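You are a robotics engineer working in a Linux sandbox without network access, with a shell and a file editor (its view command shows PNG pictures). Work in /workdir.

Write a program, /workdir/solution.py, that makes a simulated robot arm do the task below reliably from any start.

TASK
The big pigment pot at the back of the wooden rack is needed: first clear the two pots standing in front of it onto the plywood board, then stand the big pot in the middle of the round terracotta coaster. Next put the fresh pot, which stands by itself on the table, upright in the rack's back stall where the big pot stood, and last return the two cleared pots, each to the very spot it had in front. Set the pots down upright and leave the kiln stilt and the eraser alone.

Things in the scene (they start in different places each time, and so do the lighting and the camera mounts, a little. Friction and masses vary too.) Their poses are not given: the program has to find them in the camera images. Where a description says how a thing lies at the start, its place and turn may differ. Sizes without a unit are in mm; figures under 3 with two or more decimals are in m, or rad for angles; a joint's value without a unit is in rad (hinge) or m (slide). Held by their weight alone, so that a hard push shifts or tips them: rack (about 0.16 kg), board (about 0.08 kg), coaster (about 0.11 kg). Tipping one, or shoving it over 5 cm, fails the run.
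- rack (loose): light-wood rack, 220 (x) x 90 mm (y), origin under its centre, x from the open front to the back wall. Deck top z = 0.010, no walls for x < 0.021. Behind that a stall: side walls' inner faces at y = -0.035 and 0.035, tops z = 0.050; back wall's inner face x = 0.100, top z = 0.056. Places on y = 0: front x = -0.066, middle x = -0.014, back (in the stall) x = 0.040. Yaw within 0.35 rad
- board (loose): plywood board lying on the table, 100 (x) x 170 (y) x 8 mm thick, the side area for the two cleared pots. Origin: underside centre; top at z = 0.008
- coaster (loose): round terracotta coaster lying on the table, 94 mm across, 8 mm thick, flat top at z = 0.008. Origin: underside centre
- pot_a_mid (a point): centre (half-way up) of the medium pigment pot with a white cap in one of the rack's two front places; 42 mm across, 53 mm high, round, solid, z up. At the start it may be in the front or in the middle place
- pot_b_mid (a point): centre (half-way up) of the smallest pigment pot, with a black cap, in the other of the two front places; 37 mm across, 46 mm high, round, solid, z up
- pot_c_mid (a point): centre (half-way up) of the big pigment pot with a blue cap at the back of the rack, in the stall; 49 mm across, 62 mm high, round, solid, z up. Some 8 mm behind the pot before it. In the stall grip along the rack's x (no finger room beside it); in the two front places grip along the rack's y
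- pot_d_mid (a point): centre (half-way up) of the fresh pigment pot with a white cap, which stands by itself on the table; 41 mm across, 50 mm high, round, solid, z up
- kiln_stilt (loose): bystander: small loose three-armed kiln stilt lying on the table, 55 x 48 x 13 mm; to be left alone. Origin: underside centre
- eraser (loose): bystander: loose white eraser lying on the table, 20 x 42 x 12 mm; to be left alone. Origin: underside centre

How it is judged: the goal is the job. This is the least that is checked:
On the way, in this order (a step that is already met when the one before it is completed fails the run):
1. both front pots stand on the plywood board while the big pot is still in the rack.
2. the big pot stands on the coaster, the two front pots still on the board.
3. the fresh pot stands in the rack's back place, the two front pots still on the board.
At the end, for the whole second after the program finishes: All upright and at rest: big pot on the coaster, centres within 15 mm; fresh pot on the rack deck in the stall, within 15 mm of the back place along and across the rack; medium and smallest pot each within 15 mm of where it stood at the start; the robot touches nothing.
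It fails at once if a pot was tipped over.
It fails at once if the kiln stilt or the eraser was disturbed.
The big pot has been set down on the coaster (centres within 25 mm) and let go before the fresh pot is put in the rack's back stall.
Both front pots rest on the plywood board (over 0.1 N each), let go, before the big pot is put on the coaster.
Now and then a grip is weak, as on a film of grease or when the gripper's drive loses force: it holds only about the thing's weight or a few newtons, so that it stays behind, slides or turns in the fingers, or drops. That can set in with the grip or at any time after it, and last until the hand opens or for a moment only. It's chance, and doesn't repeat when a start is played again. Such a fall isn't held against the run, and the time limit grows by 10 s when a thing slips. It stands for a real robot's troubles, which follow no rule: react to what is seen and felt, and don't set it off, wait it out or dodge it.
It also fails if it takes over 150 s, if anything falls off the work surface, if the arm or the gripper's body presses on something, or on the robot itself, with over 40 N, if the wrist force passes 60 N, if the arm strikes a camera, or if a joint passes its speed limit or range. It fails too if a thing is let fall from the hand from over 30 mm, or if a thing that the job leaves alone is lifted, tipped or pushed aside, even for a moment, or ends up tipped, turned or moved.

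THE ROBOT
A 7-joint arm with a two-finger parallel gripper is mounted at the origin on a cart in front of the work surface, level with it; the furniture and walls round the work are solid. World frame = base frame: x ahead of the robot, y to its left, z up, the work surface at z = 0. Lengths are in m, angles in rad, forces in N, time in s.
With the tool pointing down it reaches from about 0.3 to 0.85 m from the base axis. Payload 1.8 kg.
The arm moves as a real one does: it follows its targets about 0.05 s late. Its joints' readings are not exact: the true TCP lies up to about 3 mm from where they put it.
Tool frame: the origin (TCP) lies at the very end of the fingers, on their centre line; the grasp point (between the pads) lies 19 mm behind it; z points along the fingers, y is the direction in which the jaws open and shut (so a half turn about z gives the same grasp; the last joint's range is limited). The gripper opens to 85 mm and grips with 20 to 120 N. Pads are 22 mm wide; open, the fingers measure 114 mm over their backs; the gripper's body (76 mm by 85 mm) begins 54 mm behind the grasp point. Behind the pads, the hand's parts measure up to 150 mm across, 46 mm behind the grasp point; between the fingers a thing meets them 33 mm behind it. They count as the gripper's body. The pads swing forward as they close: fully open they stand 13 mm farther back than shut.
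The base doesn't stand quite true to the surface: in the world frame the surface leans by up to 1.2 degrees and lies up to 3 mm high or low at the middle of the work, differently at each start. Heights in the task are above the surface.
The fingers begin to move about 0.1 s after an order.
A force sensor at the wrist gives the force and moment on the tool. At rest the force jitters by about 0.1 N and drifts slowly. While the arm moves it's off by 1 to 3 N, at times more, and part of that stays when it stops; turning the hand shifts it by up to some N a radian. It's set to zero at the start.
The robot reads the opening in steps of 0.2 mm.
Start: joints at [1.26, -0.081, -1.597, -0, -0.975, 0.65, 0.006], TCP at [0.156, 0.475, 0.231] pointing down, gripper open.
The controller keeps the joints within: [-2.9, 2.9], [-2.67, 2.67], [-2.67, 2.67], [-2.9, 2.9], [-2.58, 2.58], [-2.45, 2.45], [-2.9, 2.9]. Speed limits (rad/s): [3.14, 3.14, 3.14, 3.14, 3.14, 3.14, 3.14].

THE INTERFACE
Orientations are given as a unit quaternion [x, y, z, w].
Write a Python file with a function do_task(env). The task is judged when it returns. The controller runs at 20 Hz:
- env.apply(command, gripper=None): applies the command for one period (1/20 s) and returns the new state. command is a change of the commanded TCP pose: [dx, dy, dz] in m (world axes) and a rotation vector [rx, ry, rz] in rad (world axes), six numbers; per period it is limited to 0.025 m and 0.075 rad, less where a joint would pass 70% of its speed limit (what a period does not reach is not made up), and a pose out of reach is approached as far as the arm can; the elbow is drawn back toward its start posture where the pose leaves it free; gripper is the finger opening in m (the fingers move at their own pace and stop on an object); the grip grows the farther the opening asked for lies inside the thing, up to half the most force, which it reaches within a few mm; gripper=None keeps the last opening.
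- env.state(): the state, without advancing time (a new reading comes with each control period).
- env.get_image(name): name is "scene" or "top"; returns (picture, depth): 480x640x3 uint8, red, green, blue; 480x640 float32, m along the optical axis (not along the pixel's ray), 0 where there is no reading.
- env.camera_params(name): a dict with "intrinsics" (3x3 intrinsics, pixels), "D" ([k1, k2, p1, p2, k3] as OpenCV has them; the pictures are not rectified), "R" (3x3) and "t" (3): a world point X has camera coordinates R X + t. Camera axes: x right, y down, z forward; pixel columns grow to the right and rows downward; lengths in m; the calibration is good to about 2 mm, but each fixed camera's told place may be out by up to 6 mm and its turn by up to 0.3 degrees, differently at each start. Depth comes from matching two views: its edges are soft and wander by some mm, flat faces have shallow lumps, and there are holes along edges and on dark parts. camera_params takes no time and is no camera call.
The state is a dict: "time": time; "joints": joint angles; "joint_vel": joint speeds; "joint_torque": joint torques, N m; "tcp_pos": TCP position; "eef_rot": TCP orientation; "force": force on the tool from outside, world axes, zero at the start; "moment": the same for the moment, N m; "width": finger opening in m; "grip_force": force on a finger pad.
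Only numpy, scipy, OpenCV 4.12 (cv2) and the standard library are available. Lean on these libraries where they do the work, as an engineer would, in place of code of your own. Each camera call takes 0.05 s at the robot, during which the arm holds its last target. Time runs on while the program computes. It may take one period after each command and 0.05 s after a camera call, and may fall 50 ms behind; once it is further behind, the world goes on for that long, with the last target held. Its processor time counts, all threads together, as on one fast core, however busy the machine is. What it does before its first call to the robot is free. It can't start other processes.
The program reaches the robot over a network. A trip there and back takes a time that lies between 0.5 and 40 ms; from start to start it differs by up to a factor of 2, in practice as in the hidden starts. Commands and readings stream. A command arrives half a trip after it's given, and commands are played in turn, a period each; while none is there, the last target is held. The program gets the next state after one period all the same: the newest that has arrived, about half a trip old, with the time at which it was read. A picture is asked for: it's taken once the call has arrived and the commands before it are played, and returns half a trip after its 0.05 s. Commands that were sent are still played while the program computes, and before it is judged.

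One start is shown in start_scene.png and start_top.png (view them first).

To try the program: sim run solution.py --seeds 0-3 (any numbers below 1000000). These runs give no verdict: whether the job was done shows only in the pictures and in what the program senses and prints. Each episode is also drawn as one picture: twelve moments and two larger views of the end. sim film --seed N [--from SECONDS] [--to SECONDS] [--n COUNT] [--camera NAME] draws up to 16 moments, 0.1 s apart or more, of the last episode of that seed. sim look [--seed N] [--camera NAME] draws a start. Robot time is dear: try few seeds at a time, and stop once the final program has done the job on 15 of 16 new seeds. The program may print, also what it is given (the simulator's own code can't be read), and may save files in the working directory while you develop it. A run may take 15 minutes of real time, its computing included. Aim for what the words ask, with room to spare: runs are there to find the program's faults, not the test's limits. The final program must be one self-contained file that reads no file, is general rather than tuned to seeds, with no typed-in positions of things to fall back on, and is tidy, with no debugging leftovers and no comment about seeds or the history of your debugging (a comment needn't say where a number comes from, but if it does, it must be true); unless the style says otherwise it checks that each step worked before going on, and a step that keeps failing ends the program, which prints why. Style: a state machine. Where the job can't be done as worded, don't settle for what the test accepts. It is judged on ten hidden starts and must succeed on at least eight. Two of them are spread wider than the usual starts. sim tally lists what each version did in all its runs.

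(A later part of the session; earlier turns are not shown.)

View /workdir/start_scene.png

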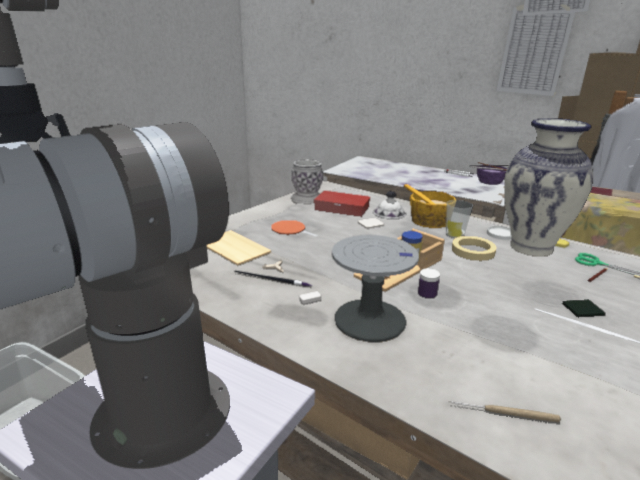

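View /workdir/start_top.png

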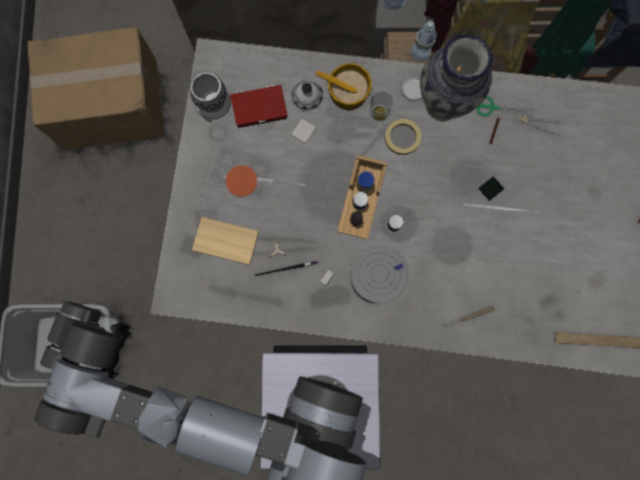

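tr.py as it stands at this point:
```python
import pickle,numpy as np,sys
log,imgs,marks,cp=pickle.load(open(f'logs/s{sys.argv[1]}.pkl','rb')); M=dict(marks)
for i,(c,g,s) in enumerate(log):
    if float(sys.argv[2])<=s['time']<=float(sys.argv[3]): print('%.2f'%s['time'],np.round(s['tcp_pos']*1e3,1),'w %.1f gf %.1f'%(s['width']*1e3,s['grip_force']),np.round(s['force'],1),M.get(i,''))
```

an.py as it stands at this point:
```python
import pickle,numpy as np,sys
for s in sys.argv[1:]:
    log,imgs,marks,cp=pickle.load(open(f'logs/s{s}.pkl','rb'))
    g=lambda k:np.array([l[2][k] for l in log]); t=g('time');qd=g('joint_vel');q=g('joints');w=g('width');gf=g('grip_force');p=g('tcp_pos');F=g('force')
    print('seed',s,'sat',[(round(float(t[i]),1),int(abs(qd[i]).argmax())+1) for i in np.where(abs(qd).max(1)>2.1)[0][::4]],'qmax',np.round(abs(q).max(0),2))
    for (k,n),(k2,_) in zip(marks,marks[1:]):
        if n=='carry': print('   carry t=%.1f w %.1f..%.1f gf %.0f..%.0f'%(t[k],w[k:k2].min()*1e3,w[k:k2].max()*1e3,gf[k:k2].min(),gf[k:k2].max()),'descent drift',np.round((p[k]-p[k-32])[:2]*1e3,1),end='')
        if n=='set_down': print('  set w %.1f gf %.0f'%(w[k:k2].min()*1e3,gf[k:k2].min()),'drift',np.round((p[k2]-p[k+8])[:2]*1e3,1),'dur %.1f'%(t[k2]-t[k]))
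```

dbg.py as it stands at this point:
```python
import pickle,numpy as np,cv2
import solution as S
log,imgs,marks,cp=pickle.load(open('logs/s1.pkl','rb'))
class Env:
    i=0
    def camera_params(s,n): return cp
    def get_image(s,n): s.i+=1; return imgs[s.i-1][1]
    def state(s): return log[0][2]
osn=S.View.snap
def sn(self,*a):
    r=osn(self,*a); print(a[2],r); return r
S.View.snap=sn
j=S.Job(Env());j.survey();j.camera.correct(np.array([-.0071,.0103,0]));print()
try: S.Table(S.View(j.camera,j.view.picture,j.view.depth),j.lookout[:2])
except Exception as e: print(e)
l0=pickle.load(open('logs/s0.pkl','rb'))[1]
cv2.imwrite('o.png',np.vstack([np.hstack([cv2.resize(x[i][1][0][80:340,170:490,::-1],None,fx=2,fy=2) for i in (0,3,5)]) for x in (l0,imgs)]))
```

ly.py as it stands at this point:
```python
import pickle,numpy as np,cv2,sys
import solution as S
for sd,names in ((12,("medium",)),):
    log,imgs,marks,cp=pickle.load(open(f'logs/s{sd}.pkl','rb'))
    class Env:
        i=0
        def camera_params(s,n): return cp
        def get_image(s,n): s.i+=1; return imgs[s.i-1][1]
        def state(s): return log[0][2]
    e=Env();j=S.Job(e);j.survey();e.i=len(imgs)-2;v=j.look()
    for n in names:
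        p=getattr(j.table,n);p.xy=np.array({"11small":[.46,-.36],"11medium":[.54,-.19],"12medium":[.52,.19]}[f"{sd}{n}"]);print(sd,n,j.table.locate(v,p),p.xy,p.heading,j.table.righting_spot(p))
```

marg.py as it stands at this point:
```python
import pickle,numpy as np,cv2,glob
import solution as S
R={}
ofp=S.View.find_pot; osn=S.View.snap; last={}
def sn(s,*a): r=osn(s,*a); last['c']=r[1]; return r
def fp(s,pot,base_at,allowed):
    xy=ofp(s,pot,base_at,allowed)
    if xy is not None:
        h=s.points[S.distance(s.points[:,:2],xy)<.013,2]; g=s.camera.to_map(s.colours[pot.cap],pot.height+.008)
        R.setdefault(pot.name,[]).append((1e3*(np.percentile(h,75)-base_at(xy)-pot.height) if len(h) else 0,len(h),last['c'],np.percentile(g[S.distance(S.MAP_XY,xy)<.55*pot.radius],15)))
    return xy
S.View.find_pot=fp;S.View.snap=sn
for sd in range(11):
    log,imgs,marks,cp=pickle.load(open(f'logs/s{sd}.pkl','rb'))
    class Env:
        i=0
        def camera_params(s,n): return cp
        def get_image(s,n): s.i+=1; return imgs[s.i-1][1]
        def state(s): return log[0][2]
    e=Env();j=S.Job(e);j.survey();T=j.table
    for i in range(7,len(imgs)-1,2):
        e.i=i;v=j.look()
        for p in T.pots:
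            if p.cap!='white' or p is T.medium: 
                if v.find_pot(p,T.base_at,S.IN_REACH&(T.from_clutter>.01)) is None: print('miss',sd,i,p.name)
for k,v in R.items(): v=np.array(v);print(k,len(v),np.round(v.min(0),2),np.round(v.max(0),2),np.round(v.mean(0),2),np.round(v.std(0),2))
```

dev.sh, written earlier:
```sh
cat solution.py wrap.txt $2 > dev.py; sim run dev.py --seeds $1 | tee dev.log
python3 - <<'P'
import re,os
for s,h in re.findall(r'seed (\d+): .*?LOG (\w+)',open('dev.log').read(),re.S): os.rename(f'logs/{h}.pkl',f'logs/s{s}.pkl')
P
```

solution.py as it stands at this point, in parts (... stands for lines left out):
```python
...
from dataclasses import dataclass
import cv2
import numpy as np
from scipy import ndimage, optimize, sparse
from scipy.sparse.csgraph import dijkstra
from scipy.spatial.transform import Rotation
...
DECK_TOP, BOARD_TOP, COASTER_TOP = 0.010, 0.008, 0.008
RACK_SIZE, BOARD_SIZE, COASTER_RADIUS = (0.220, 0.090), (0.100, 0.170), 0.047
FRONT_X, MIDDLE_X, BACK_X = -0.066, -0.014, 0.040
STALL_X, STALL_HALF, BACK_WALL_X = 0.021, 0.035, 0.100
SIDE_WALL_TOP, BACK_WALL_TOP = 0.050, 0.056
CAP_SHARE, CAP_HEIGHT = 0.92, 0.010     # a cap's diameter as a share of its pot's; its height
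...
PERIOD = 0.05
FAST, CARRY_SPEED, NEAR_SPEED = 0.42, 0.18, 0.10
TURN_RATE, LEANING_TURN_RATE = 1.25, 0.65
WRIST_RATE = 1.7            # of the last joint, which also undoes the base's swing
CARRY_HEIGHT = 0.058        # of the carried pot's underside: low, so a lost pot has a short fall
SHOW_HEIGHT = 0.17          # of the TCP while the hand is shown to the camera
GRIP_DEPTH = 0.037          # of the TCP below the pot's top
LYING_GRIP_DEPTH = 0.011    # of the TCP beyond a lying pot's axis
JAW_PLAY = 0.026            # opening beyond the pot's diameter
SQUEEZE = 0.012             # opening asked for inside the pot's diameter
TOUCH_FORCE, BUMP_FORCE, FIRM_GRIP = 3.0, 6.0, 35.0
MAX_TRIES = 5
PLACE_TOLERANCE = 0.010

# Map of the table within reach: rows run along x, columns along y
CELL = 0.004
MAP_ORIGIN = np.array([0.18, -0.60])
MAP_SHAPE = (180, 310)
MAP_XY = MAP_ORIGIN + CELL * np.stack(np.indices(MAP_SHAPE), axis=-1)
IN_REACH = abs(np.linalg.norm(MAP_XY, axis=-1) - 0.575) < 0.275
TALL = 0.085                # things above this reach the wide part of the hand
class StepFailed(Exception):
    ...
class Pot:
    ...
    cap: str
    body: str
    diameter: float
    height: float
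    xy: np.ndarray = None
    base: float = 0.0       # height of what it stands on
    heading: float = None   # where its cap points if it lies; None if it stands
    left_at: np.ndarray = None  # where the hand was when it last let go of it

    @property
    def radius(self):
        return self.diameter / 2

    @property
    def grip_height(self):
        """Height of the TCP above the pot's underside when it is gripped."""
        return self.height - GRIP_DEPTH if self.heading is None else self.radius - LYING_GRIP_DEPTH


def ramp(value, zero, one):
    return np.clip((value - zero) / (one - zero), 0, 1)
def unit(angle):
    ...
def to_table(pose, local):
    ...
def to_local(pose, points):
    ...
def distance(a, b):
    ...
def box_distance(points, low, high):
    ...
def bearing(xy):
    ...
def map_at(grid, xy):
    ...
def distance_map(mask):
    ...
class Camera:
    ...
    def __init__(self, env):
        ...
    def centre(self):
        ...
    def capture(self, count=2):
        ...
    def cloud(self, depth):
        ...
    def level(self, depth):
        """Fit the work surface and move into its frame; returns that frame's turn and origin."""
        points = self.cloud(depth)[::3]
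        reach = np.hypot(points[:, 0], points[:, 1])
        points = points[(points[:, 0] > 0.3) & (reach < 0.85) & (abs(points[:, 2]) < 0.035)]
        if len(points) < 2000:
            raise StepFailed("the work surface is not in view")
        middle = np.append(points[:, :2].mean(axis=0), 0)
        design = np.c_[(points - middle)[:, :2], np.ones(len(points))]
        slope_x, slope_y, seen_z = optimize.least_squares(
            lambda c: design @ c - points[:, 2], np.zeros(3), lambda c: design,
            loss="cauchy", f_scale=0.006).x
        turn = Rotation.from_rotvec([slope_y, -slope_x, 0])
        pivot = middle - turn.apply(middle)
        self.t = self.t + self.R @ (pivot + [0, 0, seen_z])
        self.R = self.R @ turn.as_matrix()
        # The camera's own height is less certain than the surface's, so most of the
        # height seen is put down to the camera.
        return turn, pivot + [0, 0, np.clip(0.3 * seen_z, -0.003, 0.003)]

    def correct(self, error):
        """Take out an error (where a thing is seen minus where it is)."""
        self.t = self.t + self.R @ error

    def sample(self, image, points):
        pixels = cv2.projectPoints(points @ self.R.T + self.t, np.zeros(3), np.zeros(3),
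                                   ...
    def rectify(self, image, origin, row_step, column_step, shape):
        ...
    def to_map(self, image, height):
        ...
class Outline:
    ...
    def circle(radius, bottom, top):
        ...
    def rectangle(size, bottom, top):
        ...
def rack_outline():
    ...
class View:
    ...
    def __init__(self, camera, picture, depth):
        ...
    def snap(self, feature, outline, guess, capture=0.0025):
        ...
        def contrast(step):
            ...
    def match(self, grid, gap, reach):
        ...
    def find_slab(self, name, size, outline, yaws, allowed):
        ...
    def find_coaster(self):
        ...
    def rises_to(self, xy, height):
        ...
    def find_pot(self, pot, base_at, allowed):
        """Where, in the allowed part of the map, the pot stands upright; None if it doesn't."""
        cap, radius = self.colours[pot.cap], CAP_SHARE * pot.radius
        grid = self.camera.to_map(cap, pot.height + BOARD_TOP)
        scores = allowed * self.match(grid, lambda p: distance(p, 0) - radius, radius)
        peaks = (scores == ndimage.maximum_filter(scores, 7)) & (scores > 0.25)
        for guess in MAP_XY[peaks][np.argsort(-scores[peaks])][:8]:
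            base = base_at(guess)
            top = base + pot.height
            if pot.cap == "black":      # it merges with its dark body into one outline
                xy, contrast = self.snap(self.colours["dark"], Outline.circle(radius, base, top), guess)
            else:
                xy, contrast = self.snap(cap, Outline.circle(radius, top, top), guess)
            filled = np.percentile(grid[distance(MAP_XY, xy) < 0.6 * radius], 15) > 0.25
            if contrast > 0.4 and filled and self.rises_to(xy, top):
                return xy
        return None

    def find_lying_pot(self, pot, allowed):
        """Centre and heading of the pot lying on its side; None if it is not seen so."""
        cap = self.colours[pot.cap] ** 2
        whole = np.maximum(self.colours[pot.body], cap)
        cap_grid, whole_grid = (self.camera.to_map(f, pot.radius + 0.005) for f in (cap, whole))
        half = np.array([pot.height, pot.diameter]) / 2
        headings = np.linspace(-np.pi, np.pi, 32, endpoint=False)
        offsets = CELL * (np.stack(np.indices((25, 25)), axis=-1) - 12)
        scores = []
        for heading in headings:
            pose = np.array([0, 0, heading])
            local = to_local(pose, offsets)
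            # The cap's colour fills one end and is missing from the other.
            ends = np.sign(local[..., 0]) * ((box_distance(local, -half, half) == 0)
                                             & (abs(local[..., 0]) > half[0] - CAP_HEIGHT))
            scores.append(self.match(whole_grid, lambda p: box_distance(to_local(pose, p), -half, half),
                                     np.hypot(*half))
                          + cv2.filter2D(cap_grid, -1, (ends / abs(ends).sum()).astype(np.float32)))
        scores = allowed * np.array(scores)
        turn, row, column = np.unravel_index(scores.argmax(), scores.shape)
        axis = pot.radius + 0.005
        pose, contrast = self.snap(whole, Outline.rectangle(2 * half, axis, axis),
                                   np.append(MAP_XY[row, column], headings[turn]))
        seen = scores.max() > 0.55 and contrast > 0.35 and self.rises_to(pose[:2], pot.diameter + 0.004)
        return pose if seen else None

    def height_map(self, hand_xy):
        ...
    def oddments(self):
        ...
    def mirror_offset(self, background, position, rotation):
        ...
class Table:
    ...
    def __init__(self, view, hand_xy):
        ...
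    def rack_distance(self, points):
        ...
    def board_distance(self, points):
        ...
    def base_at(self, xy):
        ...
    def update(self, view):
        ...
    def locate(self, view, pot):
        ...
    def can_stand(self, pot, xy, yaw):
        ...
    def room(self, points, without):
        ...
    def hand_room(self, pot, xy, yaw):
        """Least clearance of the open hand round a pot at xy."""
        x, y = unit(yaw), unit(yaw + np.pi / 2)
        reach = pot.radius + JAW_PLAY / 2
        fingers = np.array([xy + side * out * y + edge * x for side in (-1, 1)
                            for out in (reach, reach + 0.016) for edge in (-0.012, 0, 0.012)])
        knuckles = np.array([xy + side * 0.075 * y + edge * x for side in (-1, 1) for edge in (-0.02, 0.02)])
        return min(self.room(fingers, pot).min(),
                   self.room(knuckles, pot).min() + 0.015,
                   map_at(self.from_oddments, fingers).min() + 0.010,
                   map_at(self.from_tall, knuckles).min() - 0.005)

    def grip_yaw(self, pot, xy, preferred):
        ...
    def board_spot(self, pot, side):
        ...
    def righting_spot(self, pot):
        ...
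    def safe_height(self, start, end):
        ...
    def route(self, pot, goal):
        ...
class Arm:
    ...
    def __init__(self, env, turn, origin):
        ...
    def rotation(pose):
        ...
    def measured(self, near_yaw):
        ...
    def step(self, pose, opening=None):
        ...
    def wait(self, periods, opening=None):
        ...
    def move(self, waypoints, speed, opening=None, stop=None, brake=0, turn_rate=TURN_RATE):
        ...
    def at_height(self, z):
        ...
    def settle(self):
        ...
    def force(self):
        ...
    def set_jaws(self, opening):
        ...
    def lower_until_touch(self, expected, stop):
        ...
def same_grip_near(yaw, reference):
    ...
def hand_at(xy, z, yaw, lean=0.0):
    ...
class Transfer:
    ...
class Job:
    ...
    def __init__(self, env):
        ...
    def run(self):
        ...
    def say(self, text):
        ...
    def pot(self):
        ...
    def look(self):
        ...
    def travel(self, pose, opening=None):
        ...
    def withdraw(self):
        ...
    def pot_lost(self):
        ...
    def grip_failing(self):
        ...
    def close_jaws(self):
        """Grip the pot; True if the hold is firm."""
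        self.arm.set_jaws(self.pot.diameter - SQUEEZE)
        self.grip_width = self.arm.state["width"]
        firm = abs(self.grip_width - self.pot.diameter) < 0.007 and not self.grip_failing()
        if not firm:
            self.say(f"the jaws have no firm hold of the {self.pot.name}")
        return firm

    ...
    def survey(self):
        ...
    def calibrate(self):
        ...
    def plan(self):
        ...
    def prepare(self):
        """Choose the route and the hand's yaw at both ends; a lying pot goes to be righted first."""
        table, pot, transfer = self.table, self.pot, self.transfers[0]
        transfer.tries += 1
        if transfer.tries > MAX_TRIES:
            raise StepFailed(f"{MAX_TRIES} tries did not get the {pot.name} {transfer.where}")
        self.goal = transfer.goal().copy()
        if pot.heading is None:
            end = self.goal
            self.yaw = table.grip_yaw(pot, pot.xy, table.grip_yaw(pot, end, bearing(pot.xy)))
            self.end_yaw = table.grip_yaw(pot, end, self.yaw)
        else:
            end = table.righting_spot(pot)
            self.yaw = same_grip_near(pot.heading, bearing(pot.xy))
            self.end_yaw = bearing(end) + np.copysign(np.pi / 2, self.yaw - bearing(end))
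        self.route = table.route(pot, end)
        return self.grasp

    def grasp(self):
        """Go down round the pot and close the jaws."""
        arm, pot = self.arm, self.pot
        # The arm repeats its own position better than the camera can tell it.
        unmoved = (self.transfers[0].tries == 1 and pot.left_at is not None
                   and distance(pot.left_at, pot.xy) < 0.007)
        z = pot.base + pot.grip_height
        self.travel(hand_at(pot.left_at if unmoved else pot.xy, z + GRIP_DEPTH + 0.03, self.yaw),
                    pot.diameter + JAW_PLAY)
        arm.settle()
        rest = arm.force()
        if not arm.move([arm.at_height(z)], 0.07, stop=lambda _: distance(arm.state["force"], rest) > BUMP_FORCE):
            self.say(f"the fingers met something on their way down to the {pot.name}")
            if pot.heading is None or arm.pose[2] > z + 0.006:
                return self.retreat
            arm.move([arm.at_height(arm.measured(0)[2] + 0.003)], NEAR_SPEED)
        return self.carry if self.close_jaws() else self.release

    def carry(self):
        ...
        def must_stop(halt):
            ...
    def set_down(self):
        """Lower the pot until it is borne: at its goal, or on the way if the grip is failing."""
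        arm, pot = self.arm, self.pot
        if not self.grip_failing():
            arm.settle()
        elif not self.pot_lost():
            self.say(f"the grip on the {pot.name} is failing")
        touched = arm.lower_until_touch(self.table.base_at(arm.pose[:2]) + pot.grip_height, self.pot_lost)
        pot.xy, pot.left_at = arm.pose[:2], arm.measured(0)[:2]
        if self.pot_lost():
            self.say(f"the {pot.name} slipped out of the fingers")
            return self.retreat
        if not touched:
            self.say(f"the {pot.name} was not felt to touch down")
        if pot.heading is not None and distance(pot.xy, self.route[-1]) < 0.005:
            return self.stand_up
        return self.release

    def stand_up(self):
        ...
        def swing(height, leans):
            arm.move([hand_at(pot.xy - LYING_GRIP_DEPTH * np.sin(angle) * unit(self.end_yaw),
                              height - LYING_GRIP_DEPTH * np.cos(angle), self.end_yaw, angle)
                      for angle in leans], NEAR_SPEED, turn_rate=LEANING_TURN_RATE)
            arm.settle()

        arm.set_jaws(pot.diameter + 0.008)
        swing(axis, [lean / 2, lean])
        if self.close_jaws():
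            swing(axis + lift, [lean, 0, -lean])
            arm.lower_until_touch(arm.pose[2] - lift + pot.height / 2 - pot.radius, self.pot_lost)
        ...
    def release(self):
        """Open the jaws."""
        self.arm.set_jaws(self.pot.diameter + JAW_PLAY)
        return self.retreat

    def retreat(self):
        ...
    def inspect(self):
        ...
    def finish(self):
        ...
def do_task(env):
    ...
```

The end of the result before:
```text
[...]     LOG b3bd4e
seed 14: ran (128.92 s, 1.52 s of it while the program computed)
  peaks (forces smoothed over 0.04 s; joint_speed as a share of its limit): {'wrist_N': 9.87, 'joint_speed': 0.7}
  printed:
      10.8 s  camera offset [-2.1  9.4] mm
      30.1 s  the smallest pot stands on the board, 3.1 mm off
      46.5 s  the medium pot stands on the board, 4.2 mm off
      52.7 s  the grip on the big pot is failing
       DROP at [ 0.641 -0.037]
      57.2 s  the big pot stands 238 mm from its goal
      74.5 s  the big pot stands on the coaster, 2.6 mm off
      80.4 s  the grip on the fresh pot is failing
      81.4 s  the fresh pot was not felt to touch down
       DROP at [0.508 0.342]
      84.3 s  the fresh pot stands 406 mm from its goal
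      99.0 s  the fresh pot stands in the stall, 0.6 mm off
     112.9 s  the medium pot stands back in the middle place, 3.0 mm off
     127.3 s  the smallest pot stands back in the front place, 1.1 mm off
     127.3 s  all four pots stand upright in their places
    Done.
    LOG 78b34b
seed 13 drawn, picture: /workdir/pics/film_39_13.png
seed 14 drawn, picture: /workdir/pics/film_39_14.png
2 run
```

```bash
cd /workdir; python3 - <<'E'
import pickle,numpy as np,cv2
imgs=pickle.load(open('logs/s13.pkl','rb'))[1]
cv2.imwrite('o.png',np.hstack([cv2.convertScaleAbs(cv2.resize(imgs[i][1][0][110:320,170:490][...,::-1],None,fx=3,fy=3,interpolation=cv2.INTER_CUBIC),alpha=1.4) for i in (-3,-1)]))
E
python3 tr.py 14 79.7 81.8; python3 an.py 13
```

View /workdir/o.png

```text
79.73 [507.3 340.1   6.1] w 67.1 gf 0.0 [ 0.2 -0.4 -0.2] 
79.78 [507.5 340.2   6.3] w 67.1 gf 0.0 [ 0.3 -0.3  0.1] 
79.83 [507.7 340.3   6.4] w 67.1 gf 0.0 [ 0.3 -0.4  0.1] 
79.88 [507.5 340.2   6.2] w 67.1 gf 0.0 [ 0.1 -0.7 -0. ] 
79.93 [507.4 340.1   6.2] w 64.5 gf 0.0 [ 0.2 -0.7 -0.4] 
79.98 [507.6 340.2   6.3] w 57.6 gf 0.0 [ 0.4 -0.6 -0.2] 
80.03 [507.6 340.3   6.4] w 50.2 gf 0.0 [ 0.4 -0.6 -0.1] 
80.08 [507.8 340.3   6.3] w 42.7 gf 0.0 [ 0.6 -0.4 -0.2] 
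80.13 [508.3 340.5   7.3] w 38.2 gf 60.7 [-1.  -1.7  0.6] 
80.18 [509.  341.    7.1] w 38.2 gf 60.6 [1.1 0.4 0.1] 
80.23 [508.5 340.5   6.8] w 38.2 gf 60.7 [-0.1 -0.8 -0.1] carry
80.28 [508.4 340.4   6.7] w 37.7 gf 61.6 [-0.3 -0.9  1.4] 
80.33 [508.5 340.5   6.7] w 37.7 gf 60.8 [ 0.5 -0.8  2.9] 
80.38 [508.3 340.4   6.5] w 38.6 gf 13.4 [ 0.6 -0.1  0.7] 
80.43 [507.9 340.2   6.2] w 39.1 gf 4.1 [-0.1 -0.5 -0.2] set_down
80.48 [507.9 340.2   6.2] w 39.1 gf 3.2 [-0.2 -0.3 -0.3] 
80.53 [507.9 340.2   6.3] w 39.1 gf 3.1 [ 0.3 -0.2 -0.4] 
80.58 [507.5 339.9   6.3] w 39.1 gf 3.0 [ 0.5 -0.3  0.1] 
80.63 [507.2 339.7   6.2] w 39.1 gf 3.1 [ 0.4 -0.3  0.1] 
80.68 [507.2 339.7   6.2] w 39.1 gf 3.0 [ 0.3 -0.1 -0.3] 
80.73 [507.2 339.7   6.2] w 39.1 gf 3.0 [ 0.3 -0.2 -0.2] 
80.78 [507.2 339.7   6.2] w 39.1 gf 3.0 [ 0.4 -0.2 -0.2] 
80.83 [507.2 339.7   6.2] w 39.1 gf 3.0 [ 0.3 -0.2 -0.2] 
80.88 [507.2 339.7   6.2] w 39.1 gf 3.0 [ 0.2 -0.2 -0.3] 
80.93 [507.2 339.7   6.2] w 39.1 gf 3.0 [ 0.3 -0.2 -0.1] 
80.98 [507.2 339.7   6.2] w 39.1 gf 3.0 [ 0.3 -0.2 -0. ] 
81.03 [507.2 339.7   6.2] w 39.1 gf 3.0 [-0.1 -0.5  0.2] 
81.08 [507.5 339.9   6. ] w 39.1 gf 3.1 [ 0.1 -0.3  0.2] 
81.13 [507.6 340.    5.3] w 39.1 gf 3.3 [ 0.2 -0.5  0.3] 
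81.18 [507.6 339.9   4.2] w 39.1 gf 3.1 [ 0.3 -0.5 -0.2] 
81.23 [507.4 339.8   3.3] w 39.1 gf 3.1 [ 0.2 -0.4  0.3] 
81.28 [507.4 339.9   2.4] w 39.1 gf 3.1 [-0.3 -0.5  0.1] 
81.33 [507.6 340.    1.7] w 39.1 gf 3.0 [-0.4 -0.4  0.3] 
81.38 [507.9 340.2   1. ] w 39.1 gf 3.1 [-0.3 -0.3  0.4] 
81.43 [5.081e+02 3.404e+02 3.000e-01] w 39.1 gf 3.1 [ 0.3 -0.5  0.4] release
81.48 [ 5.081e+02  3.404e+02 -4.000e-01] w 39.1 gf 3.0 [ 0.4 -0.2  0.2] 
81.53 [507.8 340.1  -0.8] w 41.5 gf 0.0 [ 0.2 -0.4 -0.3] 
81.58 [507.7 340.1  -0.9] w 48.6 gf 0.0 [ 0.2 -0.3 -0. ] 
81.63 [507.7 340.1  -0.8] w 56.2 gf 0.0 [ 0.4 -0.1 -0. ] 
81.68 [507.7 340.1  -0.8] w 63.3 gf 0.0 [ 0.2 -0.2 -0.2] 
81.73 [507.7 340.   -0.9] w 66.8 gf 0.0 [ 0.1 -0.2 -0.2] 
81.78 [507.6 340.   -0.9] w 67.1 gf 0.0 [ 0.1 -0.3 -0. ] 
seed 13 sat [(8.4, 7), (8.6, 7)] qmax [1.26 0.84 2.3  0.91 1.15 0.82 2.21]
   carry t=18.8 w 33.9..33.9 gf 60..61 descent drift [-0.1  0.2]  set w 33.9 gf 60 drift [ 0.1 -0.1] dur 2.2
   carry t=32.8 w 39.1..39.1 gf 61..63 descent drift [-1.3 -0.3]  set w 39.1 gf 62 drift [-1.3  0.1] dur 2.5
   carry t=47.7 w 37.0..51.0 gf 0..64 descent drift [0.2 0. ]  set w 37.0 gf 0 drift [0.  0.2] dur 0.1
   carry t=59.6 w 45.0..45.0 gf 64..64 descent drift [-0.4  0.2]  set w 45.0 gf 64 drift [2.  1.8] dur 4.3
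   carry t=84.6 w 45.3..46.9 gf 9..66 descent drift [-0.5  0.1]  set w 45.3 gf 66 drift [0.1 1. ] dur 3.2
   carry t=100.9 w 28.9..42.9 gf 0..61 descent drift [1.2 0.6]  set w 28.9 gf 0 drift [-0.8  0.2] dur 0.1
```

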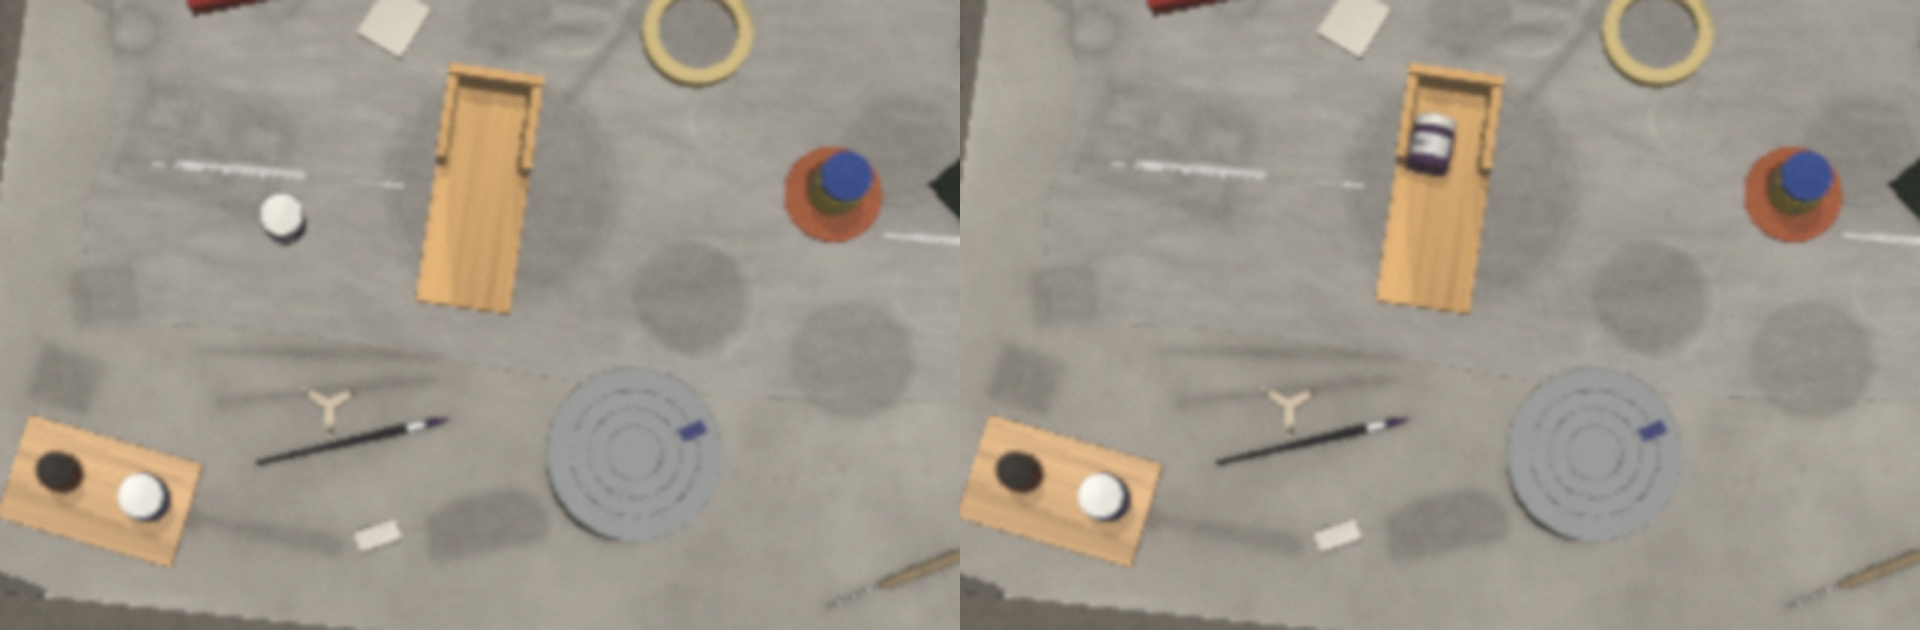

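```bash
cd /workdir; cat > dbg.py <<'E'
import pickle,numpy as np,cv2,re
src=open('solution.py').read().replace("        seen = scores.max()","        print('lying',scores.max(),contrast,pose,self.rises_to(pose[:2], pot.diameter + 0.004))\n        seen = scores.max()")
import types;S=types.ModuleType('S');import sys;sys.modules['S']=S;exec(src,S.__dict__)
log,imgs,marks,cp=pickle.load(open('logs/s13.pkl','rb'))
class Env:
    i=0
    def camera_params(s,n): return cp
    def get_image(s,n): s.i+=1; return imgs[s.i-1][1]
    def state(s): return log[0][2]
e=Env();j=S.Job(e);j.survey();print('tilt',j.arm.turn.as_rotvec(),j.arm.origin)
bg=j.view.picture;o=[]
for i in (3,5):
    e.i=i;v=j.look();j.arm.state=log[imgs[i][0]-1][2];p=j.arm.measured(0);print(p,v.mirror_offset(bg,p[:3],j.arm.rotation(p)))
    a,b=j.arm.rotation(p).apply([[0,.0005,0],[0,0,-.0005]]);o.append(j.camera.rectify(v.picture,p[:3]-260*a,b,a,(150,521))[...,::-1]*1.5)
cv2.imwrite('o.png',cv2.resize(np.vstack(o),None,fx=2,fy=2))
j.camera.correct(np.array([-.0003,.0054,0]));T=S.Table(S.View(j.camera,j.view.picture,j.view.depth),j.lookout[:2])
rel=[k for k,n in marks if n=='release'];gr=[k for k,n in marks if n=='carry']
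for k,g,i,p in zip(rel,gr,(7,9),(T.small,T.medium)):
    j.arm.state=log[g][2];print('grasp',j.arm.measured(0)[:4],p.xy)
    j.arm.state=log[k][2];h=j.arm.measured(0);e.i=i;p.xy=h[:2];T.locate(j.look(),p);print('rel',h[:4],(p.xy-h[:2])*1e3)
e.i=len(imgs)-2;v=j.look();T.fresh.xy=np.array([.62,-.01]);T.big.xy=T.coaster;print(T.locate(v,T.fresh))
E
python3 dbg.py
```

View /workdir/o.png

```text
tilt [0.00422852 0.00825489 0.        ] [ 2.01321276e-05 -1.03125614e-05  7.87758795e-03]
[ 0.60451153 -0.17185094  0.17126997 -1.07719027  0.17357437 -0.80124496] (np.float64(-0.0022500000000000003), np.float32(0.9911275))
[ 0.60438614 -0.17159969  0.17038351  0.52333589 -0.22483092 -0.80097092] (np.float64(-0.00475), np.float32(0.9723917))
grasp [ 0.55458169 -0.01989434  0.01849461 -0.1704455 ] [ 0.5544014  -0.02095746]
rel [ 0.35918979  0.36357074  0.01763319 -0.17069403] [ 3.21414365 -7.97783382]
grasp [ 0.60781584 -0.03006095  0.02760631 -0.17022407] [ 0.60568056 -0.02974938]
rel [0.33558038 0.28581851 0.0267911  0.48375346] [ 1.8441769  -7.99673506]
lying 0.47576752 0.41927215456962585 [ 0.66282919 -0.02460606 -0.15067908] True
lying 0.47576752 0.41927215456962585 [ 0.66282919 -0.02460606 -0.15067908] True
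False
[ WARN:0@0.722] global loadsave.cpp:1063 imwrite_ Unsupported depth image for selected encoder is fallbacked to CV_8U.
```

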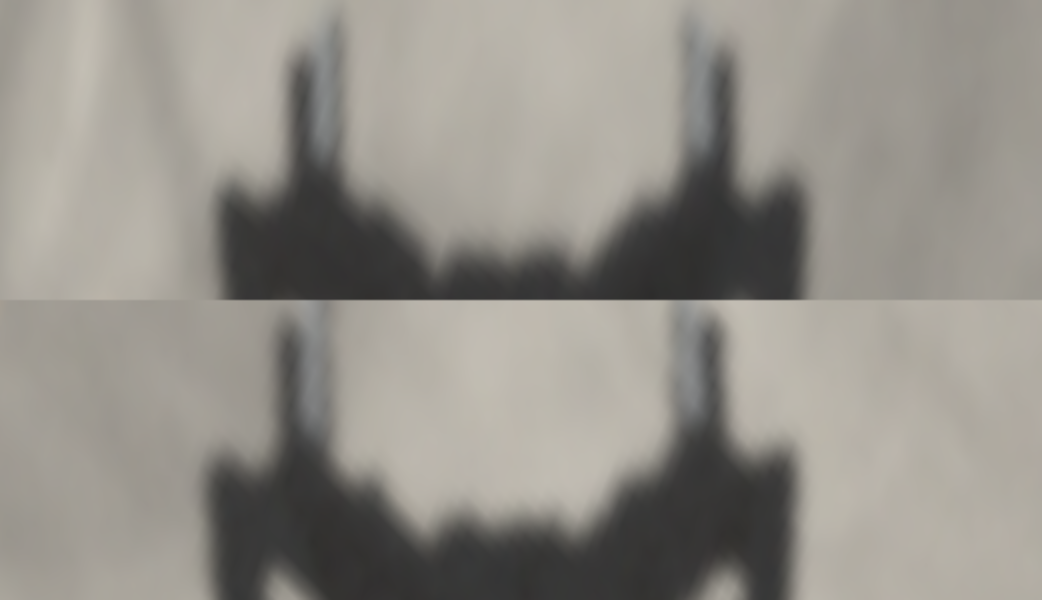

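```bash
cd /workdir; cat > reg.py <<'E'
import pickle,numpy as np,cv2
import solution as S
rows=[]
for sd in [0,1,2,3,4,5,6,7,8,9,10,13,14]:
    log,imgs,marks,cp=pickle.load(open(f'logs/s{sd}.pkl','rb'))
    class Env:
        i=0
        def camera_params(s,n): return cp
        def get_image(s,n): s.i+=1; return imgs[s.i-1][1]
        def state(s): return log[0][2]
    e=Env();j=S.Job(e);c0=j.camera.centre.copy();j.survey();bg=j.view.picture;A=[];b=[]
    seen=c0[2]-(j.arm.turn.apply(j.camera.centre)+j.arm.origin)[2]
    for i in (3,5):
        e.i=i;v=j.look();j.arm.state=log[imgs[i][0]-1][2];p=j.arm.measured(0);A.append(j.arm.rotation(p).apply([0,1,0])[:2]);b.append(v.mirror_offset(bg,p[:3],j.arm.rotation(p))[0])
    spot=p[:2];j.camera.correct(np.append(np.linalg.solve(A,b),0));T=S.Table(S.View(j.camera,j.view.picture,j.view.depth),j.lookout[:2])
    R=[]
    for k,n in marks:
        if n!='release':continue
        j.arm.state=log[k-1][2];h=j.arm.measured(0);w=log[k-1][2]['width']
        pot=T.small if w<.036 else T.big if w>.044 else T.medium
        e.i=[i for i,x in enumerate(imgs) if x[0]>k][0];xy=j.look().find_pot(pot,T.base_at,S.distance(S.MAP_XY,h[:2])<.02)
        if xy is None: continue
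        a=S.unit(h[3]+np.pi/2);d=h[:2]-spot;R.append([a@d,a@[-d[1],d[0]],*a,a@(xy-h[:2])*1e3])
    R=np.array(R);sc=R[:,0]@R[:,4]/(R[:,0]@R[:,0])/10
    print(sd,'seen_z %.1f'%(seen/.7*1e3),'spot',np.round(spot,2),'scale%% %.2f'%sc,np.round(R[:,0],2),np.round(R[:,4],1)); rows+= [[*r,seen/.7] for r in R]
R=np.array(rows);X=np.c_[R[:,0],R[:,0]*R[:,5]*1e3,R[:,2:4]];c=np.linalg.lstsq(X,R[:,4],rcond=None)[0];print(c,R[:,4].std(),np.sqrt(np.mean(R[:,4]**2)),(R[:,4]-X@c).std())
E
python3 reg.py
```

```text
0 seen_z 4.4 spot [ 0.59 -0.22] scale% -0.87 [-0.19 -0.12  0.36 -0.02  0.14  0.14] [-0.3 -0.7 -4.  -0.2 -1.8 -2.7]
1 seen_z -3.7 spot [ 0.58 -0.08] scale% -0.67 [-0.33 -0.09  0.16 -0.05  0.13  0.13] [ 1.5 -0.9 -1.9  1.1 -2.1 -1.1]
2 seen_z -0.4 spot [ 0.58 -0.22] scale% -0.65 [ 0.57  0.37 -0.06 -0.04  0.14  0.14] [-3.7 -2.2 -1.1  1.4 -1.  -1.8]
3 seen_z -6.9 spot [ 0.6  -0.19] scale% -0.42 [0.59 0.44 0.08 0.09 0.13 0.13] [-2.5 -0.7 -2.2 -1.6 -1.4 -1.6]
4 seen_z -0.4 spot [0.59 0.06] scale% -0.27 [ 0.23 -0.1  -0.01  0.06 -0.15 -0.15] [-1.4  1.1 -1.6 -0.  -0.3 -0.4]
5 seen_z -6.9 spot [ 0.6  -0.19] scale% -0.95 [-0.17 -0.08 -0.07  0.26 -0.08  0.15  0.15] [ 0.5 -1.1  1.4 -2.9  0.8 -2.4 -1.6]
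6 seen_z -4.6 spot [0.62 0.07] scale% 0.76 [ 0.14  0.08  0.06  0.1   0.11 -0.13 -0.13] [-1.4  1.2  0.   2.2  2.1 -0.7 -1.7]
7 seen_z 3.4 spot [ 0.57 -0.23] scale% -0.88 [ 0.44  0.34  0.06 -0.04  0.14  0.14] [-3.6 -2.9 -0.8  0.7 -1.2 -2. ]
8 seen_z 1.6 spot [ 0.59 -0.16] scale% -0.93 [-0.16 -0.01  0.01 -0.05  0.14  0.14] [-0.2  0.5 -1.1  1.8 -1.8 -2. ]
9 seen_z -0.2 spot [ 0.59 -0.22] scale% -0.96 [ 0.45  0.26 -0.02 -0.09  0.14  0.14] [-3.6 -2.8 -1.9  0.5 -2.3 -2.5]
10 seen_z 0.4 spot [ 0.6  -0.17] scale% -0.75 [ 0.46  0.21 -0.03 -0.06  0.15  0.15] [-3.2 -1.3  1.   1.4 -1.4 -1.7]
13 seen_z 16.7 spot [ 0.6  -0.17] scale% -1.47 [ 0.49  0.53 -0.17] [-7.3 -8.   1.5]
14 seen_z -7.2 spot [ 0.6  -0.18] scale% -0.51 [-0.18 -0.02  0.07  0.13 -0.04 -0.07  0.12  0.12] [-2.5 -2.6 -1.2 -1.7  3.3  1.  -2.3 -1.7]
[-5.21763369 -0.43610351 -0.25952982 -1.19008266] 1.8819415624787819 2.1965428151799338 0.9870908826571035
```

```bash
cd /workdir; python3 - <<'E'
s=open('solution.py').read()
def rep(a,b):
    global s
    assert s.count(a)==1,(a,s.count(a)); s=s.replace(a,b)
def between(a,b,new):
    global s
    i=s.index(a); j=s.index(b,i); s=s[:i]+new+s[j:]
between("        self.t = self.t + self.R @ (pivot","    def correct(",'''        # The depth's scale is less certain than the camera's height, and that less than the
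        # surface's, so the height seen is shared out among the three accordingly.
        surface_z, camera_z = np.clip(0.1 * seen_z, -0.003, 0.003), np.clip(0.15 * seen_z, -0.006, 0.006)
        self.rays *= (self.centre[2] - surface_z - camera_z) / (self.centre[2] - seen_z)
        self.t = self.t + self.R @ (pivot + [0, 0, surface_z + camera_z])
        self.R = self.R @ turn.as_matrix()
        return turn, pivot + [0, 0, surface_z]

''')
rep("Outline.circle(radius, top, top)","Outline.circle(radius, top - CAP_HEIGHT / 2, top)")
rep("        whole = np.maximum(self.colours[pot.body], cap)\n","        label = self.colours[\"white\"] ** 2\n        whole = np.max([self.colours[pot.body], cap, label], axis=0)\n")
rep("scores.max() > 0.55 and contrast > 0.35","scores.max() > 0.4 and contrast > 0.3")
rep("(abs(points[:, 2]) < 0.035)","(abs(points[:, 2]) < 0.045)")
open('solution.py','w').write(s)
E
python3 reg.py | cut -d' ' -f1,4-; python3 dbg.py 2>/dev/null| tail -2; python3 ly.py; python3 off.py | grep -v '^   ' | cut -c1-118; python3 marg.py
```

```text
0 spot [ 0.59 -0.22] scale% -0.69 [-0.19 -0.12  0.36 -0.02  0.14  0.14] [-0.9 -1.3 -3.5 -0.9 -1.7 -2.6]
1 spot [ 0.58 -0.08] scale% -0.77 [-0.33 -0.09  0.16 -0.05  0.13  0.13] [ 2.2 -1.3 -1.9  0.9 -2.2 -1.1]
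2 spot [ 0.58 -0.22] scale% -0.66 [ 0.57  0.37 -0.06 -0.04  0.14  0.14] [-4.  -1.6 -0.5  0.8 -1.4 -2.1]
3 spot [ 0.6  -0.19] scale% -0.61 [0.59 0.44 0.08 0.09 0.13 0.13] [-3.5 -1.8 -2.  -1.2 -1.6 -2.1]
4 spot [0.59 0.06] scale% -0.23 [ 0.23 -0.1  -0.01  0.06 -0.15 -0.15] [-1.   1.5 -2.3  0.6 -0.2 -0.1]
5 spot [ 0.6  -0.19] scale% -1.12 [-0.17 -0.08 -0.07  0.26 -0.08  0.15  0.15] [ 0.9 -1.7  0.9 -3.5  0.5 -2.9 -2. ]
6 spot [0.62 0.07] scale% 0.72 [ 0.14  0.08  0.06  0.1   0.11 -0.13 -0.13] [-1.6  1.5 -0.6  2.6  2.3 -0.5 -1.5]
7 spot [ 0.57 -0.23] scale% -0.65 [ 0.44  0.34  0.06 -0.04  0.14  0.14] [-2.4 -2.4 -1.3 -0.4 -1.  -1.7]
8 spot [ 0.59 -0.16] scale% -0.65 [-0.16 -0.01  0.01 -0.05  0.14  0.14] [-0.8  0.4 -0.3  0.8 -1.6 -2. ]
9 spot [ 0.59 -0.22] scale% -0.87 [ 0.45  0.26 -0.02 -0.09  0.14  0.14] [-3.2 -2.8 -1.2 -0.2 -2.3 -2.5]
10 spot [ 0.6  -0.17] scale% -0.63 [ 0.46  0.21 -0.03 -0.06  0.15  0.15] [-2.6 -1.2  0.3  0.4 -1.4 -1.5]
13 spot [ 0.6  -0.17] scale% -0.83 [ 0.49  0.53 -0.17] [-4.2 -4.6  0.3]
14 spot [ 0.6  -0.18] scale% -0.75 [-0.18 -0.02  0.07  0.13 -0.04 -0.07  0.12  0.12] [-1.8 -2.9 -1.  -1.7  3.1  1.1 -2.7 -2. ]
[-4.63271764 0.21830964 -1.28772276] 1.5826974793766733 1.9468189143339079 0.9998994255773378
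lying 0.46223736 0.4052106738090515 [ 0.6658675  -0.0247256  -0.14732247] True
True
12 medium True [0.50544002 0.18035669] -1.8056454339980792 [0.492 0.204]
0 0.79 [ 0.614 -0.081 -0.342] [[-14.3, 1.5], [-66.6, -2.3], [39.2, 3.1]] [0.64 0.27] [ 0.52 -0.36  0.14] [0.41 0.36] [
1 0.78 [0.54  0.06  0.326] [[-12.7, -1.5], [-67.0, 2.8], [38.5, 1.9]] [0.35 0.32] [ 0.48 -0.4   0.06] [0.58 0.27] [0.9
2 0.76 [ 0.579 -0.071  0.014] [[-14.5, 2.4], [-67.3, -3.9], [39.2, 0.7]] [0.44 0.23] [0.6  0.32 0.12] [ 0.53 -0.33] [0
3 0.76 [ 0.608 -0.058  0.263] [[-66.8, 1.9], [-13.7, -1.5], [41.1, 1.9]] [ 0.56 -0.41] [ 0.41  0.33 -0.01] [0.6 0.1] [
4 0.77 [ 0.556 -0.083 -0.298] [[-64.9, -2.2], [-14.1, 1.3], [39.1, -0.1]] [ 0.5 -0.2] [ 0.35  0.34 -0.2 ] [0.6  0.29] 
5 0.74 [ 0.654 -0.043 -0.154] [[-13.8, 3.5], [-66.5, 2.5], [40.3, -1.5]] [0.63 0.24] [ 0.58 -0.31 -0.27] [0.42 0.39] [
6 0.76 [ 0.651 -0.079 -0.304] [[-13.4, 0.8], [-67.8, -0.1], [41.1, 2.1]] [ 0.61 -0.3 ] [ 0.7   0.15 -0.29] [0.54 0.32]
7 0.79 [ 0.595 -0.088 -0.187] [[-65.1, 3.6], [-14.7, -3.3], [38.9, 2.3]] [0.36 0.32] [0.67 0.17 0.19] [ 0.48 -0.38] [0
8 0.76 [ 0.569 -0.026  0.196] [[-65.4, 0.7], [-15.5, -0.5], [38.6, -0.2]] [0.46 0.23] [ 0.51 -0.3  -0.08] [0.56 0.23] 
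9 0.73 [ 0.662 -0.082 -0.127] [[-64.8, 0.3], [-14.4, -2.0], [38.5, -2.7]] [0.52 0.4 ] [ 0.69  0.18 -0.14] [ 0.58 -0.21
10 0.79 [ 0.666 -0.025 -0.282] [[-65.9, -2.8], [-14.9, -1.7], [37.5, 1.8]] [0.65 0.15] [0.47 0.32 0.07] [ 0.6  -0.27] 
11 0.77 [ 0.549 -0.062 -0.067] [[-14.4, 3.2], [-66.3, 1.2], [39.0, -2.8]] [0.52 0.24] [ 0.46 -0.33  0.03] [0.38 0.34] 
12 0.76 [ 0.606  0.078 -0.228] [[-64.4, -1.9], [-14.3, 3.6], [40.7, 0.7]] [ 0.6  -0.23] [ 0.43  0.35 -0.24] [0.65 0.19
13 0.76 [ 0.621 -0.027 -0.169] [[-12.7, -0.0], [-66.0, -0.1], [37.8, 0.3]] [0.6  0.16] [ 0.35  0.33 -0.3 ] [ 0.61 -0.3
14 0.76 [ 0.601 -0.041  0.255] [[-13.8, -0.9], [-65.3, -0.8], [39.1, 3.2]] [0.5  0.35] [ 0.54 -0.32  0.13] [0.64 0.21]
15 0.77 [ 0.548 -0.075 -0.318] [[-13.8, 3.9], [-67.2, 4.6], [39.3, 0.7]] [0.52 0.31] [ 0.48 -0.3  -0.09] [0.41 0.31] [
big pot 90 [-9.24 56.    0.92  1.  ] [ 5.63 88.    0.95  1.  ] [-0.91 67.69  0.94  1.  ] [3.23 6.79 0.01 0.  ]
medium pot 79 [-11.26  52.     0.71   0.73] [ 2.7  92.    0.85  1.  ] [-4.99 66.19  0.79  0.86] [3.56 7.   0.04 0.05]
smallest pot 79 [-12.43  58.     0.68   0.6 ] [ 1.39 94.    0.86  0.88] [-5.82 72.77  0.81  0.8 ] [3.47 9.08 0.04 0.07]
fresh pot 11 [-9.81 56.    0.62  0.72] [ 0.77 78.    0.83  1.  ] [-3.38 67.36  0.71  0.85] [3.22 6.97 0.06 0.09]
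```

```bash
cd /workdir; python3 - <<'E'
s=open('solution.py').read()
def rep(a,b):
    global s
    assert s.count(a)==1,(a,s.count(a)); s=s.replace(a,b)
rep('''    left_at: np.ndarray''','''    endwise: bool = False   # lying, and to be gripped by its ends
    left_at: np.ndarray''')
rep('''    @property
    def grip_height(self):''','''    @property
    def span(self):
        """Its size between the jaws."""
        return self.height if self.endwise else self.diameter

    @property
    def grip_height(self):''')
rep("reach = pot.radius + JAW_PLAY / 2","reach = (pot.span + JAW_PLAY) / 2")
rep("self.arm.set_jaws(self.pot.diameter - SQUEEZE)","self.arm.set_jaws(self.pot.span - SQUEEZE)")
rep("abs(self.grip_width - self.pot.diameter)","abs(self.grip_width - self.pot.span)")
rep("                    pot.diameter + JAW_PLAY)","                    min(pot.span + JAW_PLAY, MAX_OPENING))")
rep("self.arm.set_jaws(self.pot.diameter + JAW_PLAY)","self.arm.set_jaws(min(self.pot.span + JAW_PLAY, MAX_OPENING))")
rep("JAW_PLAY = 0.026            # opening beyond the pot's diameter","MAX_OPENING = 0.085\nJAW_PLAY = 0.026            # opening beyond the pot's size")
rep("inside the pot's diameter","inside the pot's size")
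rep("        self.goal = transfer.goal().copy()\n","        self.goal, pot.endwise = transfer.goal().copy(), False\n")
rep('''            self.yaw = same_grip_near(pot.heading, bearing(pot.xy))
''','''            # With no finger room beside it, it is first taken into the open by its ends.
            pot.endwise = table.hand_room(pot, pot.xy, pot.heading) < 0.002
            self.yaw = same_grip_near(pot.heading + pot.endwise * np.pi / 2, bearing(pot.xy))
            if table.hand_room(pot, pot.xy, self.yaw) <= 0:
                raise StepFailed(f"the {pot.name} lies where the fingers cannot get round it")
''')
rep("if pot.heading is not None and distance(pot.xy, self.route[-1])","if pot.heading is not None and not pot.endwise and distance(pot.xy, self.route[-1])")
open('solution.py','w').write(s)
E
sed -i "s/WHICH=(4,3)/WHICH=(3,)/" drop.txt; bash dev.sh 13 drop.txt
```

```text
seed 13: ran (108.37 s, 1.5 s of it while the program computed)
  peaks (forces smoothed over 0.04 s; joint_speed as a share of its limit): {'wrist_N': 8.33, 'joint_speed': 0.7}
  printed:
      10.9 s  camera offset [2.  4.4] mm
      26.8 s  the smallest pot stands on the board, 5.4 mm off
      41.1 s  the medium pot stands on the board, 5.6 mm off
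      57.3 s  the big pot stands on the coaster, 2.7 mm off
       DROP at [ 0.583 -0.003]
      64.5 s  the fresh pot slipped out of the fingers
      67.4 s  the fresh pot stands 72 mm from its goal
      80.3 s  the fresh pot stands in the stall, 2.0 mm off
      93.6 s  the medium pot stands back in the middle place, 2.9 mm off
     106.8 s  the smallest pot stands back in the front place, 2.6 mm off
     106.8 s  all four pots stand upright in their places
    Done.
    LOG b3bd4e
seed 13 drawn, picture: /workdir/pics/film_40_13.png
1 run
```

```bash
cd /workdir; sed "s/WHICH=(3,)/WHICH=(6,)/; s/ST\['at'\]=44/ST['at']=35/" drop.txt > drop2.txt; cat >> drop2.txt <<'E'
_hr=Table.hand_room; F={'n':0}
def hr(self,pot,xy,yaw):
    if pot.heading is not None and F['n']==0: F['n']=1; print('   FORCED endwise'); return 0.
    return _hr(self,pot,xy,yaw)
Table.hand_room=hr
E
bash dev.sh 12 drop2.txt
```

```text
seed 12: ran (139.88 s, 1.99 s of it while the program computed)
  peaks (forces smoothed over 0.04 s; joint_speed as a share of its limit): {'wrist_N': 10.32, 'joint_speed': 0.7}
  printed:
       9.8 s  camera offset [-2.2  4.4] mm
       DROP at [0.524 0.183]
      20.2 s  the medium pot slipped out of the fingers
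      22.4 s  the medium pot lies on its side
       FORCED endwise
      35.8 s  the medium pot lies on its side
      58.2 s  the medium pot stands 136 mm from its goal
      69.6 s  the medium pot stands on the board, 2.4 mm off
      83.5 s  the smallest pot stands on the board, 4.3 mm off
      98.0 s  the big pot stands on the coaster, 0.3 mm off
     113.9 s  the fresh pot stands in the stall, 3.6 mm off
     126.1 s  the smallest pot stands back in the middle place, 1.4 mm off
     138.2 s  the medium pot stands back in the front place, 1.7 mm off
     138.2 s  all four pots stand upright in their places
    Done.
    LOG ff357f
seed 12 drawn, picture: /workdir/pics/film_41_12.png
1 run
```

```bash
cd /workdir; md5sum solution.py; sim run solution.py --seeds 200-207 > v1.log; grep -v 'drawn\|printed' v1.log | cut -c1-130
```

```text
ae532bab2f7c0ba0c3221651c0cbb2e4  solution.py
seed 200: ran (102.62 s, 1.27 s of it while the program computed)
  peaks (forces smoothed over 0.04 s; joint_speed as a share of its limit): {'wrist_N': 11.13, 'joint_speed': 0.7}
      10.9 s  camera offset [-6.  -2.2] mm
      28.0 s  the smallest pot stands on the board, 5.8 mm off
      42.8 s  the medium pot stands on the board, 4.8 mm off
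      59.0 s  the big pot stands on the coaster, 0.9 mm off
      73.5 s  the fresh pot stands in the stall, 1.3 mm off
      87.1 s  the medium pot stands back in the middle place, 2.8 mm off
     101.1 s  the smallest pot stands back in the front place, 2.8 mm off
     101.1 s  all four pots stand upright in their places
    Done.
seed 201: ran (113.92 s, 1.33 s of it while the program computed)
  peaks (forces smoothed over 0.04 s; joint_speed as a share of its limit): {'wrist_N': 8.53, 'joint_speed': 0.7}
       9.1 s  camera offset [-3.3  4.8] mm
      27.5 s  the smallest pot stands on the board, 3.0 mm off
      43.1 s  the medium pot stands on the board, 3.9 mm off
      49.7 s  the grip on the big pot is failing
      54.1 s  the big pot stands 189 mm from its goal
      70.8 s  the big pot stands on the coaster, 3.1 mm off
      84.6 s  the fresh pot stands in the stall, 3.0 mm off
      97.8 s  the medium pot stands back in the middle place, 2.8 mm off
     112.4 s  the smallest pot stands back in the front place, 3.9 mm off
     112.4 s  all four pots stand upright in their places
    Done.
seed 202: ran (113.1 s, 1.35 s of it while the program computed)
  peaks (forces smoothed over 0.04 s; joint_speed as a share of its limit): {'wrist_N': 10.0, 'joint_speed': 0.7}
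      10.8 s  camera offset [2.9 1.1] mm
      27.5 s  the medium pot stands on the board, 2.9 mm off
      41.0 s  the smallest pot stands on the board, 3.4 mm off
      47.5 s  the grip on the big pot is failing
      48.4 s  the big pot was not felt to touch down
      51.9 s  the big pot stands 441 mm from its goal
      67.8 s  the big pot stands on the coaster, 3.6 mm off
      82.9 s  the fresh pot stands in the stall, 1.3 mm off
      97.8 s  the smallest pot stands back in the middle place, 4.8 mm off
     111.6 s  the medium pot stands back in the front place, 3.4 mm off
     111.6 s  all four pots stand upright in their places
    Done.
seed 203: ran (100.67 s, 1.27 s of it while the program computed)
  peaks (forces smoothed over 0.04 s; joint_speed as a share of its limit): {'wrist_N': 8.87, 'joint_speed': 0.7}
      10.9 s  camera offset [-4.2 12.7] mm
      27.3 s  the smallest pot stands on the board, 3.1 mm off
      40.6 s  the medium pot stands on the board, 2.1 mm off
      56.9 s  the big pot stands on the coaster, 3.4 mm off
      72.9 s  the fresh pot stands in the stall, 2.8 mm off
      86.2 s  the medium pot stands back in the middle place, 1.6 mm off
      99.2 s  the smallest pot stands back in the front place, 2.3 mm off
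      99.2 s  all four pots stand upright in their places
    Done.
seed 204: ran (114.72 s, 1.37 s of it while the program computed)
  peaks (forces smoothed over 0.04 s; joint_speed as a share of its limit): {'wrist_N': 9.7, 'joint_speed': 0.7}
      10.6 s  camera offset [ 2.9 -1. ] mm
      28.3 s  the medium pot stands on the board, 2.8 mm off
      41.7 s  the smallest pot stands on the board, 3.1 mm off
      48.0 s  the grip on the big pot is failing
      48.9 s  the big pot was not felt to touch down
      52.6 s  the big pot stands 415 mm from its goal
      68.3 s  the big pot stands on the coaster, 3.2 mm off
      84.8 s  the fresh pot stands in the stall, 0.3 mm off
      98.9 s  the smallest pot stands back in the middle place, 2.4 mm off
     113.2 s  the medium pot stands back in the front place, 2.9 mm off
     113.2 s  all four pots stand upright in their places
    Done.
seed 205: ran (1.91 s, 0.38 s of it while the program computed)
  peaks (forces smoothed over 0.04 s; joint_speed as a share of its limit): {'wrist_N': 0.11, 'joint_speed': 0.0}
    Stopped: the fresh pot is not to be seen.
seed 206: ran (116.75 s, 1.45 s of it while the program computed)
  peaks (forces smoothed over 0.04 s; joint_speed as a share of its limit): {'wrist_N': 9.85, 'joint_speed': 0.7}
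      10.2 s  camera offset [-5.4  1.2] mm
      25.8 s  the smallest pot stands on the board, 4.2 mm off
      39.5 s  the medium pot stands on the board, 5.4 mm off
      45.3 s  the grip on the big pot is failing
      46.3 s  the big pot was not felt to touch down
      49.8 s  the big pot stands 271 mm from its goal
      64.1 s  the big pot stands on the coaster, 1.9 mm off
      69.4 s  the grip on the fresh pot is failing
      70.4 s  the fresh pot was not felt to touch down
      73.7 s  the fresh pot stands 245 mm from its goal
      88.0 s  the fresh pot stands in the stall, 1.9 mm off
     101.8 s  the medium pot stands back in the middle place, 3.8 mm off
     115.2 s  the smallest pot stands back in the front place, 4.9 mm off
     115.2 s  all four pots stand upright in their places
    Done.
seed 207: ran (106.26 s, 1.26 s of it while the program computed)
  peaks (forces smoothed over 0.04 s; joint_speed as a share of its limit): {'wrist_N': 9.43, 'joint_speed': 0.66}
      10.2 s  camera offset [-5.6  0.9] mm
      27.8 s  the smallest pot stands on the board, 3.7 mm off
      41.1 s  the medium pot stands on the board, 4.6 mm off
      58.8 s  the big pot stands on the coaster, 4.1 mm off
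      74.4 s  the fresh pot stands in the stall, 0.7 mm off
      89.6 s  the medium pot stands back in the middle place, 1.4 mm off
     104.8 s  the smallest pot stands back in the front place, 3.1 mm off
     104.8 s  all four pots stand upright in their places
    Done.
8 run
```

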